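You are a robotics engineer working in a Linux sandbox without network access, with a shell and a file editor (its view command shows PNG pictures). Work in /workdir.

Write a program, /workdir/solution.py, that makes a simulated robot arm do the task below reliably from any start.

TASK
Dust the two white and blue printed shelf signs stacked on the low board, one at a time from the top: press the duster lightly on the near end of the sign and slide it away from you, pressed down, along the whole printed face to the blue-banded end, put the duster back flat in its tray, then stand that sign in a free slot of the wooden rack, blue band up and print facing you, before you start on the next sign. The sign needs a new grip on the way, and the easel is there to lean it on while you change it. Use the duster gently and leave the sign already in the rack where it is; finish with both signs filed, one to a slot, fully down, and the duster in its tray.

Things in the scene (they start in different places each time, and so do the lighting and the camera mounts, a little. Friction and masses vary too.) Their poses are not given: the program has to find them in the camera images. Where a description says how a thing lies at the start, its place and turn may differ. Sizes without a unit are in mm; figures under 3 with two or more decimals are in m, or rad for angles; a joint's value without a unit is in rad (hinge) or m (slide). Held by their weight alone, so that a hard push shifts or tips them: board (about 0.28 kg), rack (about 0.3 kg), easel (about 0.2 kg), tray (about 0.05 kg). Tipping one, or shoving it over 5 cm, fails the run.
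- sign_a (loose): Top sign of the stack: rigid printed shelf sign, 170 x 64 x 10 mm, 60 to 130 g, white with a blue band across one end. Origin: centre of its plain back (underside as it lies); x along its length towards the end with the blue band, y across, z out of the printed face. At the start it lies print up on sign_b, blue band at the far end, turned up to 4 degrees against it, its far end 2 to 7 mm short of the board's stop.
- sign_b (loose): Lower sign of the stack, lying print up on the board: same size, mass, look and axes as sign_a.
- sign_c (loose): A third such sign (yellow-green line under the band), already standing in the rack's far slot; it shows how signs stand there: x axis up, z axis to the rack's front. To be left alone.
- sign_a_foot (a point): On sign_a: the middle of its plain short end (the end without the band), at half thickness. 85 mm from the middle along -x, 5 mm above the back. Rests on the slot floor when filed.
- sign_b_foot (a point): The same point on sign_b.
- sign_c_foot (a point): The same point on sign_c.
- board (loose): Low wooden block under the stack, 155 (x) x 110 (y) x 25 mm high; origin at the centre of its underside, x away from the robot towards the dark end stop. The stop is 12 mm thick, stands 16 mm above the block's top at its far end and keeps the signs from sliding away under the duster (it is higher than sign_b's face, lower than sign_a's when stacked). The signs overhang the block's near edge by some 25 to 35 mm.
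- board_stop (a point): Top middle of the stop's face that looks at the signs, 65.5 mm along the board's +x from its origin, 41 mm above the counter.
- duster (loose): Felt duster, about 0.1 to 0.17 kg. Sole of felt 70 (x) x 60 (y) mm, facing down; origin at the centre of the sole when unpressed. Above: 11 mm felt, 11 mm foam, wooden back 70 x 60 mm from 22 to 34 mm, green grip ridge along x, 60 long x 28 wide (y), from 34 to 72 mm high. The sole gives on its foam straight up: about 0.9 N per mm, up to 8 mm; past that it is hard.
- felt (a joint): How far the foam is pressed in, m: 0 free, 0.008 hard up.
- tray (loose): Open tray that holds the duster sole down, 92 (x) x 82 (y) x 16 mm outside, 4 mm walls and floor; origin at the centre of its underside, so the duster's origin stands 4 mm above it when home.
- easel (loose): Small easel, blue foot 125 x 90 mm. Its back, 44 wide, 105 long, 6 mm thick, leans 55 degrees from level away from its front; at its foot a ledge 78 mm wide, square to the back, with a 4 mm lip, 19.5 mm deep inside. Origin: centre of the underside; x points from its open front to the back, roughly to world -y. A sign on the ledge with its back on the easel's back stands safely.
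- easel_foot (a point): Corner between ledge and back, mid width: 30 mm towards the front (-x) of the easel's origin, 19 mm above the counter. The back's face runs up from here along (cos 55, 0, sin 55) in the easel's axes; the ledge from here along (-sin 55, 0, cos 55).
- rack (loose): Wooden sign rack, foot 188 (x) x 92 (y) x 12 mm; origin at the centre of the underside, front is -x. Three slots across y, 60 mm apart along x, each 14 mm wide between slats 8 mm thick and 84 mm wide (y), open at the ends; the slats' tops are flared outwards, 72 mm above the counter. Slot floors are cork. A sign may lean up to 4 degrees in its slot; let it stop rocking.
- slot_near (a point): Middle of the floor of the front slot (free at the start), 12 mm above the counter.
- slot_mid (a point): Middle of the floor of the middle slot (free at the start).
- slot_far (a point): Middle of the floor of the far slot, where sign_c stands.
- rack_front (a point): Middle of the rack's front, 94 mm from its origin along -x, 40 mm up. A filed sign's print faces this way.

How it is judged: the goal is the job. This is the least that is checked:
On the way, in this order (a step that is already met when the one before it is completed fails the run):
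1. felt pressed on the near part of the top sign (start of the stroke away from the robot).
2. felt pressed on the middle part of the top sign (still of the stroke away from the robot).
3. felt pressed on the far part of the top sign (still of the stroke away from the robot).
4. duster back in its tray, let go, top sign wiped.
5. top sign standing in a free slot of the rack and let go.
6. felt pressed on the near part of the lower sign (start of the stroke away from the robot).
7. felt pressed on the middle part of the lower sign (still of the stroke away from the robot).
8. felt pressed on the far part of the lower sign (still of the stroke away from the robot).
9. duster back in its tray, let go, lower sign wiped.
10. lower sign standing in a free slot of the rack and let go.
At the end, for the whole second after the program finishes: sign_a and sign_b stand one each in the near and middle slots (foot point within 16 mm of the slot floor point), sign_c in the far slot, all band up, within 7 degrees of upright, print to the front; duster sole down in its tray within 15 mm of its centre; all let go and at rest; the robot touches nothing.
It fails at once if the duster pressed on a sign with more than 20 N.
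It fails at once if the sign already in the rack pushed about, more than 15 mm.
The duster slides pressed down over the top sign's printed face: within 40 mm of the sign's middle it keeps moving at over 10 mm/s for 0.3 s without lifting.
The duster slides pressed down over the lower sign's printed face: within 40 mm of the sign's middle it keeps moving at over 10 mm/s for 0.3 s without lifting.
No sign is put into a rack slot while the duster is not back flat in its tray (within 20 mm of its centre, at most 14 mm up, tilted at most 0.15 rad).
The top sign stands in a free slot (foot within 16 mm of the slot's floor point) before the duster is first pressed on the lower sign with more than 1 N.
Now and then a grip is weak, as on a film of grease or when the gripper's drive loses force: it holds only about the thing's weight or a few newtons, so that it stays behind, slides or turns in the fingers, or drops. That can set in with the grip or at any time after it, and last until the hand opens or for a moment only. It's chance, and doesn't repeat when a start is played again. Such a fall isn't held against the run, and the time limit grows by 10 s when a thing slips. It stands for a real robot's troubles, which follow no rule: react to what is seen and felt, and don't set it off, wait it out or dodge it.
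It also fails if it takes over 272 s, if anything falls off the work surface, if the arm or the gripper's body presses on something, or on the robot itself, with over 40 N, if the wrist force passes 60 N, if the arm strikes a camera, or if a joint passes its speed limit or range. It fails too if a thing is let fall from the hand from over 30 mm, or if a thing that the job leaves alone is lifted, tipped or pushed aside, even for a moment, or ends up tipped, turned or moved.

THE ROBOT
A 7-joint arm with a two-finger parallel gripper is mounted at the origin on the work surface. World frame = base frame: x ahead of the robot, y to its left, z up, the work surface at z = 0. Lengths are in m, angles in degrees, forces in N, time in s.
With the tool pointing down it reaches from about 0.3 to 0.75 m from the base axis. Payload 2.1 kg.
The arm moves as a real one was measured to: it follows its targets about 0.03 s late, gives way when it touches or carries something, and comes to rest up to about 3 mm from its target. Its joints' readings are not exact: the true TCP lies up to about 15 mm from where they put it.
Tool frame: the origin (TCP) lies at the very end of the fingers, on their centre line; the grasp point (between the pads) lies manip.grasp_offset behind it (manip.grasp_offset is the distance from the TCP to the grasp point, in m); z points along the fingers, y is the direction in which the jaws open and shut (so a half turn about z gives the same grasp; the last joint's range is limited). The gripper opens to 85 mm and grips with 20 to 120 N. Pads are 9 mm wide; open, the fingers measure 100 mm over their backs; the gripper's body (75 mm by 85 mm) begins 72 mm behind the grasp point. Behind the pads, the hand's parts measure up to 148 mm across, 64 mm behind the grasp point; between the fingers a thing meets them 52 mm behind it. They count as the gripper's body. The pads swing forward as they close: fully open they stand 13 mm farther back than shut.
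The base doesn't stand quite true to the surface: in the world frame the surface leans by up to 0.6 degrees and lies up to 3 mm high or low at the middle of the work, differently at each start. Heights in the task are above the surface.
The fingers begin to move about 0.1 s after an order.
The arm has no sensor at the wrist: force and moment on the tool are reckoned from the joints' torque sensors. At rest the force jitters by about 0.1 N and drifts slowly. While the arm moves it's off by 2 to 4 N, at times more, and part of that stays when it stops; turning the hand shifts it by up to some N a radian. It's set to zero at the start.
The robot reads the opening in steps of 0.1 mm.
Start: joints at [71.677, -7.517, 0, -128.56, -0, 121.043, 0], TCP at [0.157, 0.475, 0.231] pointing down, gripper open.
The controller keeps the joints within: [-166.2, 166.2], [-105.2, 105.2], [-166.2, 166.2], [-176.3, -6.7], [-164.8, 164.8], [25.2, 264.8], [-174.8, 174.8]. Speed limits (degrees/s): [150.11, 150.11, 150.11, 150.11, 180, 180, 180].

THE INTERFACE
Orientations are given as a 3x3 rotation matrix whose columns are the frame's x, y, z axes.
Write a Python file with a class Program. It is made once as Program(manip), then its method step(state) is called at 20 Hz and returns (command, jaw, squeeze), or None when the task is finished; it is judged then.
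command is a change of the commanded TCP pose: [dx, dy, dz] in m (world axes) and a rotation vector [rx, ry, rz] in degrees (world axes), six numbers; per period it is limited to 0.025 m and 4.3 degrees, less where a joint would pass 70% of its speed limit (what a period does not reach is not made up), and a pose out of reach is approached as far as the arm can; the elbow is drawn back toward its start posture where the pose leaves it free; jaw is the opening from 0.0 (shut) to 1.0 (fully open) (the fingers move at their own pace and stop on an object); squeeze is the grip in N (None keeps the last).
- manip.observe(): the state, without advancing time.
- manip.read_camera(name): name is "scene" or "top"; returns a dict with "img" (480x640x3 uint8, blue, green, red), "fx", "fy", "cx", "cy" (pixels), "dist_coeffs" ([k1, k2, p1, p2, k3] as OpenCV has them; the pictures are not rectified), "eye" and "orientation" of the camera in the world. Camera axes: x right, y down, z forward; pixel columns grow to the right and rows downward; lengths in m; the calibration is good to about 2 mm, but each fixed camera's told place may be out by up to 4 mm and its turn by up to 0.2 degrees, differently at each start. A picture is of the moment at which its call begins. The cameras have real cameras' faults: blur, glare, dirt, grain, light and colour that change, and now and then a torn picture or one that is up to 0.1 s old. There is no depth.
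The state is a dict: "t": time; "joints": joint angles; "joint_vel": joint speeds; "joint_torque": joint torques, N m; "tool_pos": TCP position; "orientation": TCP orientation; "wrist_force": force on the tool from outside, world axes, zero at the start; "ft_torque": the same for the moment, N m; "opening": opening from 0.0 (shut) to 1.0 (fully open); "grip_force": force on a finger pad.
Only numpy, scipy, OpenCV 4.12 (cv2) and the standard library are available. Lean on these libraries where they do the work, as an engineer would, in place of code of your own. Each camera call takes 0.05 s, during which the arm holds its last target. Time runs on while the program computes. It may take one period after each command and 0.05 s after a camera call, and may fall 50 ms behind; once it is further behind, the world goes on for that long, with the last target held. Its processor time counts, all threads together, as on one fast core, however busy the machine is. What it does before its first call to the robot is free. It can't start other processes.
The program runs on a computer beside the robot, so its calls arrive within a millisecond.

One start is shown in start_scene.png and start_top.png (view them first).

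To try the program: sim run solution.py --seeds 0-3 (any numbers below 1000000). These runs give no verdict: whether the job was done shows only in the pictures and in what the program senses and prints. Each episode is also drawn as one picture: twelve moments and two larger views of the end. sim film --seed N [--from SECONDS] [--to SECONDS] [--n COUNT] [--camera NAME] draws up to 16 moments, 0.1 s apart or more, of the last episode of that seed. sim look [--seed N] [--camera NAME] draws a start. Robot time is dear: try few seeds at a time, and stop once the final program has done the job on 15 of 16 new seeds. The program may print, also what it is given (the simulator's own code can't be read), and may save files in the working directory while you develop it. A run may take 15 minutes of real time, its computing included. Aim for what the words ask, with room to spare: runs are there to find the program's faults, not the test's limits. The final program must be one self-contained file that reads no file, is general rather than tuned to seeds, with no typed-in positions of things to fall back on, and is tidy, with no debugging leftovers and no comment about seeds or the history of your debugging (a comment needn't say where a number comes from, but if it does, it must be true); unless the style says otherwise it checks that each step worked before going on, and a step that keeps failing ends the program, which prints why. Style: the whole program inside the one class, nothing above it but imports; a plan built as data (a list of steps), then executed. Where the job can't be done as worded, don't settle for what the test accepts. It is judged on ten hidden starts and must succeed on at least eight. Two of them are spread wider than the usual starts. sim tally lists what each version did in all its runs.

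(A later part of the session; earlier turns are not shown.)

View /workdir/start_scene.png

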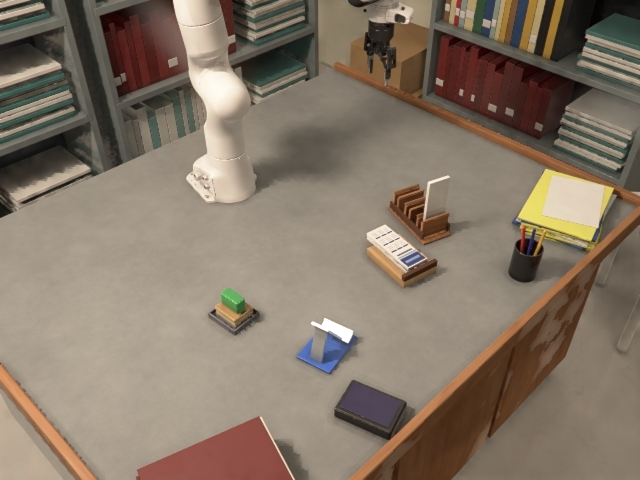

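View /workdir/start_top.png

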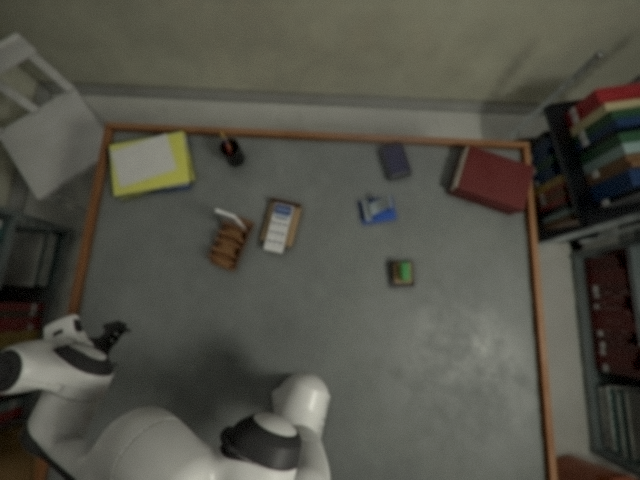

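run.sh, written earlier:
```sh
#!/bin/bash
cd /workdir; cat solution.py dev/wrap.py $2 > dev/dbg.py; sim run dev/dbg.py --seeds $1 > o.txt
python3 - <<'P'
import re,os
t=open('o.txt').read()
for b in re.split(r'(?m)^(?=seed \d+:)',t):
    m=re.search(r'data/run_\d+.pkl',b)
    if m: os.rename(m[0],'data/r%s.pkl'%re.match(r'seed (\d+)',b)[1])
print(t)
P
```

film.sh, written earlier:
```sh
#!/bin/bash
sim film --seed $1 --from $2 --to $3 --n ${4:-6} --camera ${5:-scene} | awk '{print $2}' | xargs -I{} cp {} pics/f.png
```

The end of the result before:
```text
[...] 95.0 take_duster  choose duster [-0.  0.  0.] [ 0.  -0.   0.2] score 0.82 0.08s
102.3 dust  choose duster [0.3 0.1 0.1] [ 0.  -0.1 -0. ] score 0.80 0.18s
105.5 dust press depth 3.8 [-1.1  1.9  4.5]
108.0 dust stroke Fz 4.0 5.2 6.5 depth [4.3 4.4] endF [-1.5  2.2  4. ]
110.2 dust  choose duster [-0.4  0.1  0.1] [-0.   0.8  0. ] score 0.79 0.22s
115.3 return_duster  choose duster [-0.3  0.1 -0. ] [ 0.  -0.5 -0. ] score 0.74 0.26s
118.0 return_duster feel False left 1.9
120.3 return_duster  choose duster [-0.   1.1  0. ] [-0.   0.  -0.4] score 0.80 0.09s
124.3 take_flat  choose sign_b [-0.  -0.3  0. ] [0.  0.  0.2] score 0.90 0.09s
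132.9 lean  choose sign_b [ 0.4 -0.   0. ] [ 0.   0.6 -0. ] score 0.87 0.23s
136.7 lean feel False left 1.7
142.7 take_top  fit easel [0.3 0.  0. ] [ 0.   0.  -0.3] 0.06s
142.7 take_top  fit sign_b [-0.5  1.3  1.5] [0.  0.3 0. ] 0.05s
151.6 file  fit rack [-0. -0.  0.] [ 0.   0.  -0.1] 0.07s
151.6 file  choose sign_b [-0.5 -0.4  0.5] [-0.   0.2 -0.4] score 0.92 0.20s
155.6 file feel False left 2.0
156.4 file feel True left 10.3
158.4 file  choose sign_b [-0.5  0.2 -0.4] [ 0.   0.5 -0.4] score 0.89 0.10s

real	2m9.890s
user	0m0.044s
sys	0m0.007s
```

```bash
cd /workdir; cp data/r8.pkl data/keep/drop8.pkl; python3 dev/lg.py 8 71.5 73.8 2; python3 dev/lg.py 8 79 95 20; dev/film.sh 8 72.2 74.6 9; python3 - <<'E'
import pickle,numpy as np
np.set_printoptions(precision=2,suppress=True)
L,F=pickle.load(open('data/r8.pkl','rb'))[:2]
print(F[-1][3]['sign_a'][1]);[print(l[1]['joints']) for l in L[-420::60]]
E
```

View /workdir/pics/f.png

View /workdir/pics/film_29_8.png

View /workdir/pics/film_29_13.png

```text
71.52 op/grasp/grasp/fingers [ 643.4 -352.6  137.2] [ 0.1 -0.3  0.2] F [-1.6  3.  -1.4] g 40.0 0.0
71.62 op/grasp/grasp/fingers [ 643.5 -352.7  137.2] [ 0.2 -0.3  0.2] F [-1.6  3.2 -1.4] g 40.0 0.0
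71.72 op/grasp/grasp/fingers [ 643.5 -352.7  137.2] [ 0.2 -0.4  0.2] F [-1.6  3.2 -1.3] g 26.6 0.0
71.82 op/grasp/grasp/fingers [ 643.6 -352.8  137.2] [ 0.2 -0.4  0.2] F [-2.   4.1  0.6] g 11.8 0.9
71.92 op/grasp/grasp/fingers [ 643.7 -352.2  138.1] [0.4 0.1 1.1] F [-1.5  3.7 -1.2] g 8.9 36.3
72.02 take_top/move [ 643.7 -352.2  138.1] [0.4 0.2 1.1] F [-2.1  4.4  0.2] g 8.9 36.5
72.12 take_top/move [ 643.7 -352.1  138.1] [0.2 0.6 0.2] F [-1.6  4.5 -0.9] g 9.9 5.0
72.22 take_top/move [ 643.7 -352.4  138.3] [-0.4  1.7 -2.5] F [-1.3  4.9 -2.2] g 9.9 3.1
72.32 take_top/move [ 644.2 -353.9  140.3] [-0.7  2.3 -5.1] F [-1.1  5.  -2.9] g 9.9 3.0
72.42 take_top/move [ 645.2 -356.6  145.9] [-0.8  2.3 -5.5] F [-0.7  3.3 -3.2] g 9.9 2.0
72.52 take_top/move [ 646.3 -359.6  153.3] [-0.9  2.2 -4.2] F [-0.2  3.9 -2. ] g 9.9 2.0
72.62 take_top/move [ 647.4 -362.2  160.2] [-0.8  2.  -2.7] F [ 0.1  3.9 -2.7] g 9.7 2.9
72.72 take_top/move [ 648.5 -364.5  165.1] [-0.4  1.5 -1.5] F [-0.7  4.  -3.2] g 8.4 2.7
72.82 back_off [ 649.  -366.3  168.4] [ 2.6  3.3 -1.8] F [-0.9  4.7 -3.1] g 0.0 0.0
72.92 back_off [ 647.2 -369.6  171. ] [ 3.2  3.7 -2.8] F [-0.8  5.4 -2.2] g 6.0 0.0
73.02 back_off [ 644.3 -373.8  174.9] [ 2.9  3.2 -2.5] F [-0.5  4.6 -1.7] g 17.6 0.0
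73.12 back_off [ 641.3 -377.8  178.9] [ 2.3  2.8 -2.1] F [-0.2  4.9 -1.9] g 17.7 0.0
73.22 back_off [ 638.9 -381.3  182.5] [ 2.4  3.  -2.2] F [-1.2  4.1 -2.4] g 17.7 0.0
73.32 back_off [ 636.8 -384.7  185.9] [ 2.7  3.3 -2.4] F [-1.   4.4 -2.7] g 17.7 0.0
73.42 back_off [ 634.3 -388.4  189.5] [ 2.7  3.2 -2.4] F [-1.6  3.9 -3.5] g 17.7 0.0
73.52 back_off/wait [ 631.8 -391.9  192.9] [ 0.2 -0.3  1. ] F [-2.4  3.  -1.9] g 17.7 0.0
73.62 back_off/wait [ 631.1 -392.5  193.5] [-0.5 -0.8  1.7] F [-2.   3.2 -1.9] g 17.7 0.0
73.72 find/move [ 631.6 -391.3  192.4] [ 0.   0.4 -0.9] F [-1.2  4.6 -1.7] g 17.7 0.0
79.02 find/wait [156.8 472.4 231.7] [-0.  -1.2  0.9] F [-0.8 -0.4 -1.2] g 17.7 0.0
87.43 take_flat/travel/move [181.6 447.8 224.5] [-7.2  7.5  2.8] F [-2.1  1.1 -1.2] g 85.0 0.0
88.43 take_flat/travel/move [353.4 265.8 177.3] [-20.7  19.    7.4] F [-0.5  2.6 -0.7] g 85.0 0.0
89.43 take_flat/travel/move [615.7 -10.  101.7] [-20.6  17.2   5.3] F [-0.8  2.6  0.4] g 85.0 0.0
90.43 take_flat/travel/move [ 787.3 -187.8   52.7] [-6.4  3.8  0.3] F [-0.2  3.5  0.4] g 85.0 0.0
91.43 take_flat/travel/move [ 792.8 -201.1   49.8] [-15.8   6.1   1.5] F [-1.1  4.2  0.2] g 85.0 0.0
92.43 take_flat/travel/move [ 793.  -205.7   47.9] [-20.9   7.1   1.2] F [-0.8  3.9  0.1] g 85.0 0.0
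93.43 take_flat/look/settle [ 793.2 -206.7   47. ] [-21.4   6.9   0.5] F [-0.8  3.5  0.6] g 85.0 0.0
94.43 back_off [ 795.  -208.2   57.9] [-19.7   5.3  -5.8] F [-0.8  4.   0.2] g 85.0 0.0
[[ 0.96  0.29  0.    0.81]
 [ 0.29 -0.96 -0.   -0.21]
 [-0.    0.   -1.    0.01]
 [ 0.    0.    0.    1.  ]]
[-63.25  50.73  22.67 -63.6   32.2   98.1  -64.14]
[ -29.53  -46.87   33.21 -158.42   50.    118.96  -72.59]
[  27.82  -11.12   41.72 -128.79    8.79  120.29   -6.  ]
[ -7.33  52.43  -7.94 -64.6    6.79 117.21 -36.05]
[-14.13  74.09  -3.27 -26.84   3.16 102.01 -32.45]
[-14.96  75.28  -0.51 -25.13   0.26 101.89 -31.55]
[-14.96  74.21  -0.35 -27.18   0.1  102.5  -31.52]
```

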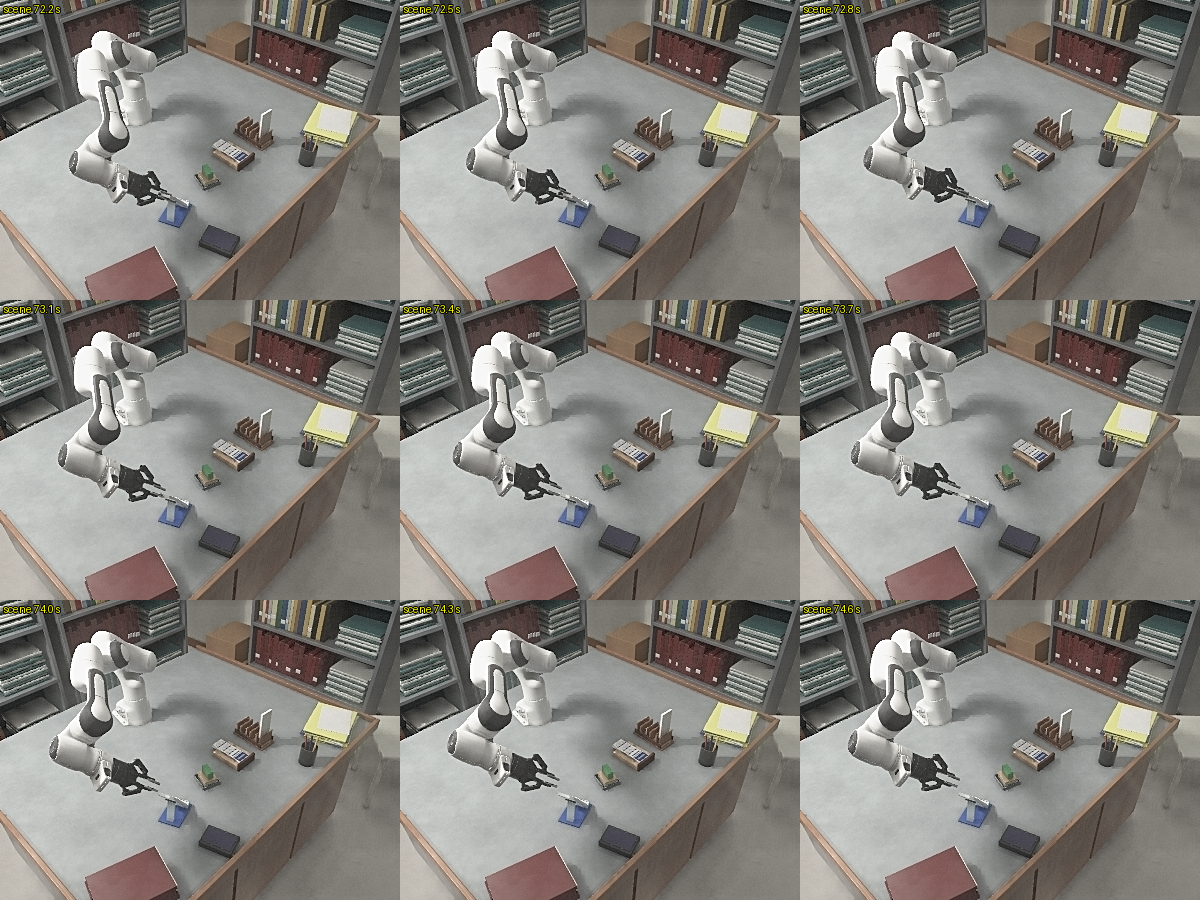

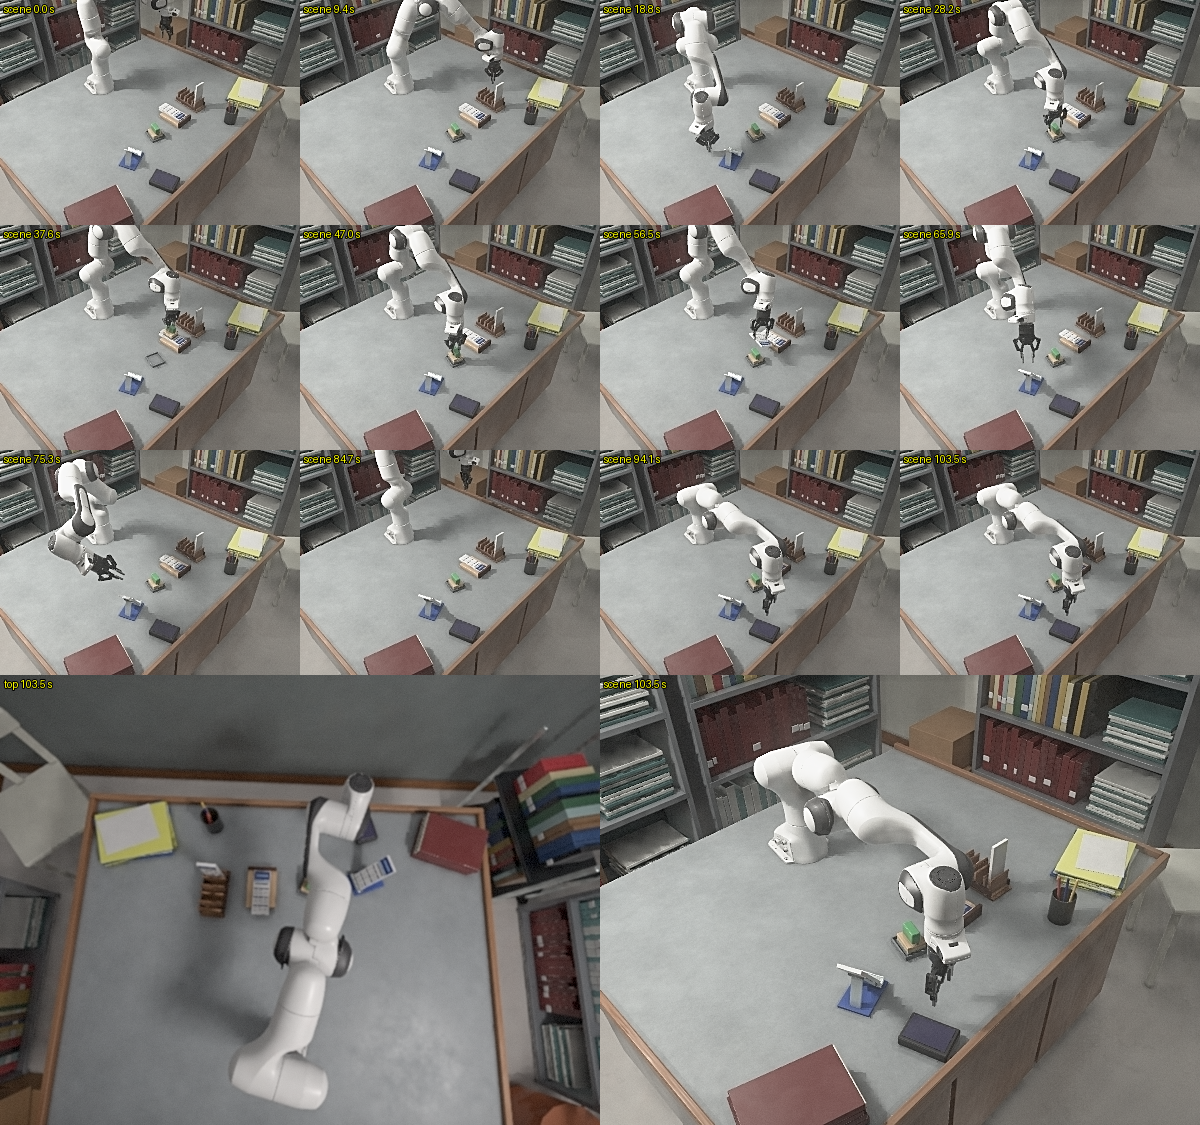

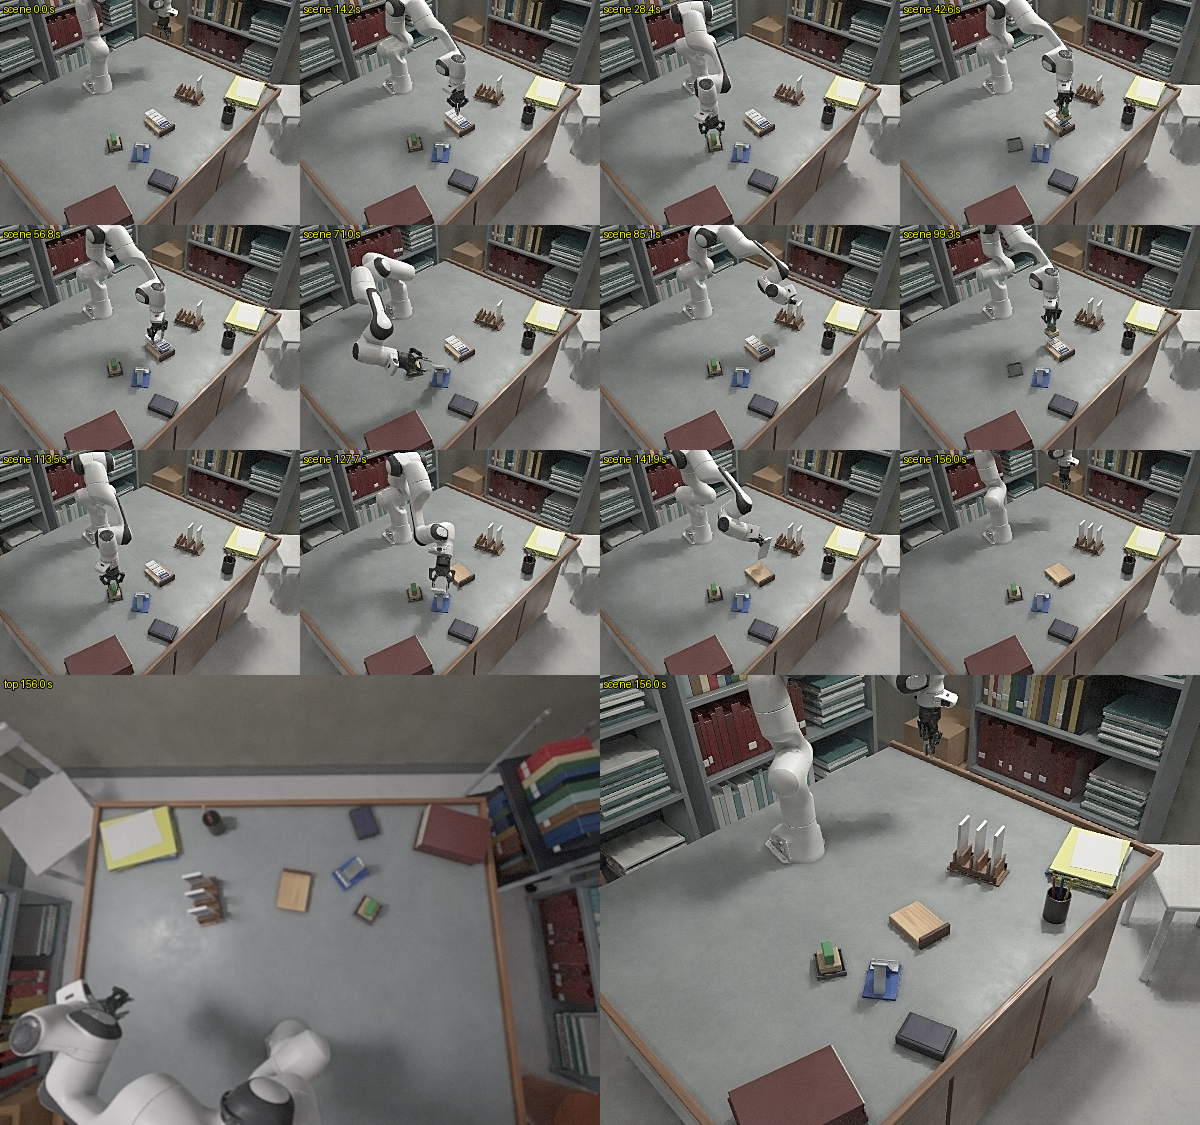

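```bash
cd /workdir; PYTHONPATH=dev python3 - <<'E'
from ed import *
section('    def agreement(','    def compare','''    def agreement(self, views, bodies, name, soften=0):
        """How well a body's edges show in the views where it is supposed to be; 1 is perfect."""
        def edges(image):
            slopes = np.dstack(np.gradient(self.blurred(image, 0.7), axis=(0, 1)))[near]
            return np.ravel(slopes / np.sqrt(np.linalg.norm(slopes, axis=1, keepdims=True) + 0.02))

        def likeness(a, b):
            return 2 * a @ b / (a @ a + b @ b + 0.001 * near.sum() + 0.01)

        scores = []
        for view in views:
            drawn, image, painting, _ = self.paint(view, bodies, [name], soften)
            near = cv2.dilate(drawn.cover @ (drawn.owners == name), np.ones((3, 3))) > 0.3
            near &= cv2.dilate(drawn.cover @ (drawn.owners == "hand"), np.ones((5, 5))) < 0.2
            # The usual colours count too, except for a sign seen from the side, which may be light or dark.
            usual = 0.7 if view.name == "top" else 0 if name.startswith("sign") else 0.4
            scores.append((1 - usual) * likeness(edges(image), edges(painting))
                          + usual * likeness(edges(image), edges(drawn.cover @ drawn.paints)))
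        return np.mean(scores)

''')
edit('''        score = self.choose(views, name, guesses, schedule=(2, 2, 1.5, 1.5, 1, 1, 0, 0, 0),
                            allowed=lambda pose: all(self.distance(pose, other) > 0.007 for other in others))
        if score < 0.55:
''','''        if self.choose(views, name, guesses, (2, 2, 1.5, 1.5, 1, 1, 0, 0, 0), is_credible) < 0.5:
''','''bear out."""
''','''bear out."""
        def is_credible(bodies, score):
            """Not another sign, and not something that looked as much like the thing at the start."""
            pose = bodies[name][1]
            return all(self.distance(pose, other) > 0.007 for other in others) and (
                self.distance(pose, self.first_places[name]) < 0.03
                or self.agreement(self.first_views, bodies, name) < score - 0.1)

''','allowed=lambda pose: True','is_credible=lambda bodies, score: True','allowed(bodies[name][1])','is_credible(bodies, score)',
'''        self.top_shift = np.mean(shifts, 0)
''','''        self.top_shift = np.mean(shifts, 0)
        views[1].centre += self.top_shift
        self.first_views, self.first_places = views, dict(self.things)
''','''        self.jaw = 1.0
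        self.state =''','''        self.first_views = self.first_places = None
        self.jaw = 1.0
        self.state =''','closest = min(0.4,','closest = min(0.47,',
'''        yield from self.move(self.raised(self.aim, 0.05), speed=0.1)
''','''        yield from self.lift((0, 0, 0.05))
''','''        yield from self.move(self.raised(self.aim, 0.035), speed=0.08)
''','''        yield from self.lift((0, 0, 0.035))
''','''        clear = (self.things[sign] @ self.facing)[:3, :3] @ (0.035, 0, 0.005)
        yield from self.move(self.pose(clear) @ self.aim, speed=0.07)
''','''        yield from self.lift((self.things[sign] @ self.facing)[:3, :3] @ (0.035, 0, 0.003))
''','''    def release(self, gap):
        yield from self.wait(0.15)
        self.held = None
        yield from self.fingers(gap)
''','''    def lift(self, shift):
        """Lift the thing just gripped; if the pads have lost their force by then, set it down again."""
        rest = self.aim
        yield from self.move(self.pose(shift) @ rest, speed=0.08)
        if self.state["grip_force"] < 0.4 * self.SQUEEZE:
            yield from self.feel(rest, 0.035)
            yield from self.release()
            raise RuntimeError("the grip is weak")

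    def release(self):
        yield from self.wait(0.15)
        self.held = None
        yield from self.fingers(min(self.held_gap + 0.026, self.STROKE))
''','self.release(0.06)','self.release()','self.release(min(self.held_gap + 0.03, self.STROKE))','self.release()','self.release(0.032)','self.release()',
'name) > 0.55','name) > 0.5','name) > 0.5, f"the {name} is not seen','name) > 0.4, f"the {name} is not seen')
t=open('dev/wrap.py').read()
t=t.replace("    def press(","""    def confirm(s,v,n):
        s.say('confirm',n,'%.2f'%s.agreement([v],s.bodies(),n)); super().confirm(v,n)
    def relocate(s,V,n):
        s.rel.append((V,n,dict(s.things),s.state,s.calibration,s.facing,s.top_shift)); super().relocate(V,n)
        T=s.things[n]; print('   found',T[:3,3]*1000,Rotation.from_matrix(T[:3,:3]).as_euler('ZYX',degrees=True),s.out[-1][-17:])
    def check_result(s):
        yield from super().check_result(); V=[s.picture('scene'),s.picture('top')]
        print('   final',[round(float(s.agreement(V,s.bodies(),n)),2) for n in ('sign_a','sign_b','sign_c','duster')])
        s.fit(V,{'rack':s.FLAT,'sign_c':(0,4,3,0,3,0)});s.fit(V,{'board':s.FLAT});s.fit(V,{'tray':s.FLAT,'duster':s.FLAT})
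        print('   moved',{n:round(float(s.distance(s.things[n],s.first_places[n]))*1000,1) for n in('rack','sign_c','board','easel','tray')})
    def press(""").replace("s.out=[]","s.out=[]; s.rel=[]").replace("s.sightings,s.out)","(s.rel[:3],s.first_views,s.first_places),s.out)").replace("s.fits[4:][-48:]","s.fits[4:][-(48-8*min(3,len(s.rel))):]").replace("for v in views:\n            v=_cp","for v in views[:1]:\n            v=_cp")
open('dev/wrap.py','w').write(t)
E
cat > dev/inj.py <<'E'


_Dbg = Program
class Program(_Dbg):
    """Test harness: lets go of things in transit."""
    def build_plan(s):
        r=np.random.default_rng(_tm.time_ns()); s.drop=0
        s.todo={r.choice(['dust/travel','return_duster/travel','dust/slide']):r.integers(8,40), **({'lean/travel':r.integers(5,70)} if r.random()<.4 else {'file/travel':r.integers(10,80)})}
        print(s.todo)
        return [p for p in super().build_plan() if 'sign_b' not in p.stage and p.stage!='finish']
    def step(s,st):
        r=super().step(st)
        if r is None: return r
        for k in s.todo:
            if s.log[-1][0].startswith(k):
                s.todo[k]-=1
                if s.todo[k]==0: s.drop=5; s.j=st['opening']+.08; print('   INJECT',k,st['t'])
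        if s.drop: s.drop-=1; return r[0],s.j,r[2]
        return r
E
dev/run.sh 3,4,7,10 dev/inj.py | grep -v "calibration at\|survey"
```

```text
seed 3: ran (106.27 s, 32.82 s of it while the program computed)
  peaks (forces smoothed over 0.04 s; joint_speed as a share of its limit): {'wrist_N': 10.37, 'joint_speed': 0.43}
  printed:
    {np.str_('dust/slide'): np.int64(8), 'lean/travel': np.int64(63)}
     24.0 s  dusting sign_a: measure the sign
     24.9 s  dusting sign_a: take the duster
     31.4 s  dusting sign_a: wipe the sign
     42.8 s  dusting sign_a: put the duster back
     51.4 s  filing sign_a: pick the sign up
     57.6 s  filing sign_a: lean the sign on the easel
       INJECT lean/travel 60.675
     61.2 s  Trouble: the sign_a slipped out of the fingers.
     62.1 s  filing sign_a: find the sign
     68.1 s  Trouble: the sign_a is nowhere to be seen.
     76.5 s  filing sign_a: find the sign
     77.7 s  Trouble: the sign_a is nowhere to be seen.
     86.2 s  filing sign_a: find the sign
     87.4 s  Trouble: the sign_a is nowhere to be seen.
     95.7 s  filing sign_a: find the sign
    Giving up: 'find the sign' failed 4 times, lastly because the sign_a is nowhere to be seen.
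    data/run_1799219707794207161.pkl
seed 4: ran (169.43 s, 21.08 s of it while the program computed)
  peaks (forces smoothed over 0.04 s; joint_speed as a share of its limit): {'wrist_N': 8.03, 'joint_speed': 0.55}
  printed:
    {np.str_('dust/slide'): np.int64(14), 'file/travel': np.int64(68)}
     22.6 s  dusting sign_a: measure the sign
     23.1 s  dusting sign_a: take the duster
     29.4 s  dusting sign_a: wipe the sign
     40.7 s  dusting sign_a: put the duster back
     48.3 s  filing sign_a: pick the sign up
     53.8 s  filing sign_a: lean the sign on the easel
     63.0 s  filing sign_a: take the sign by its top
     71.6 s  filing sign_a: stand the sign in the rack
       INJECT file/travel 74.9417
     75.4 s  Trouble: the sign_a slipped out of the fingers.
     76.3 s  filing sign_a: find the sign
       found [455.8  28.6   0. ] [120.1   0.    0. ]  score 0.62 3.51s
     79.1 s  filing sign_a: pick the sign up
     92.7 s  filing sign_a: lean the sign on the easel
    106.2 s  filing sign_a: take the sign by its top
    111.0 s  Trouble: the sign_a is not where it should be.
    112.3 s  filing sign_a: find the sign
       found [ 532.5 -364.4   44.5] [92.7 25.6  2.9]  score 0.65 4.68s
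    118.0 s  filing sign_a: pick the sign up
    134.5 s  filing sign_a: lean the sign on the easel
    146.6 s  filing sign_a: take the sign by its top
    155.4 s  filing sign_a: stand the sign in the rack
    Both signs are dusted and filed.
    data/run_1799219759587813633.pkl
seed 7: ran (77.0 s, 21.65 s of it while the program computed)
  peaks (forces smoothed over 0.04 s; joint_speed as a share of its limit): {'wrist_N': 7.15, 'joint_speed': 0.34}
  printed:
    {np.str_('return_duster/travel'): np.int64(14), 'lean/travel': np.int64(34)}
     22.2 s  dusting sign_a: measure the sign
     23.1 s  dusting sign_a: take the duster
     29.5 s  dusting sign_a: wipe the sign
     41.5 s  dusting sign_a: put the duster back
       INJECT return_duster/travel 42.8917
     43.4 s  Trouble: the duster slipped out of the fingers.
     44.3 s  dusting sign_a: find the duster
     48.4 s  Trouble: the duster is nowhere to be seen.
     54.6 s  dusting sign_a: find the duster
     55.8 s  Trouble: the duster is nowhere to be seen.
     61.8 s  dusting sign_a: find the duster
     63.0 s  Trouble: the duster is nowhere to be seen.
     69.0 s  dusting sign_a: find the duster
    Giving up: 'find the duster' failed 4 times, lastly because the duster is nowhere to be seen.
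    data/run_1799219684521666748.pkl
seed 10: ran (156.65 s, 20.45 s of it while the program computed)
  peaks (forces smoothed over 0.04 s; joint_speed as a share of its limit): {'wrist_N': 7.65, 'joint_speed': 0.52}
  printed:
    {np.str_('dust/travel'): np.int64(33), 'file/travel': np.int64(42)}
     22.4 s  dusting sign_a: measure the sign
     23.0 s  dusting sign_a: take the duster
     29.2 s  dusting sign_a: wipe the sign
       INJECT dust/travel 30.825
     31.3 s  Trouble: the duster slipped out of the fingers.
     32.2 s  dusting sign_a: find the duster
       found [498.1  46.3  43.7] [168.2   0.    0. ]  score 0.81 2.71s
     35.9 s  dusting sign_a: measure the sign
     41.1 s  dusting sign_a: take the duster
     49.1 s  dusting sign_a: wipe the sign
     63.0 s  dusting sign_a: put the duster back
     75.3 s  filing sign_a: pick the sign up
     80.9 s  filing sign_a: lean the sign on the easel
     90.7 s  filing sign_a: take the sign by its top
     99.1 s  filing sign_a: stand the sign in the rack
       INJECT file/travel 101.1917
    101.6 s  Trouble: the sign_a slipped out of the fingers.
    102.5 s  filing sign_a: find the sign
       found [631.9 125.6  24.5] [82.7 10.  -9.1]  score 0.85 5.59s
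    105.9 s  filing sign_a: pick the sign up
    122.3 s  filing sign_a: lean the sign on the easel
    135.0 s  filing sign_a: take the sign by its top
    143.2 s  filing sign_a: stand the sign in the rack
    Both signs are dusted and filed.
    data/run_1799219748373318012.pkl
seed 3 drawn, picture: /workdir/pics/film_33_3.png
seed 4 drawn, picture: /workdir/pics/film_33_4.png
seed 7 drawn, picture: /workdir/pics/film_33_7.png
seed 10 drawn, picture: /workdir/pics/film_33_10.png
4 run
```

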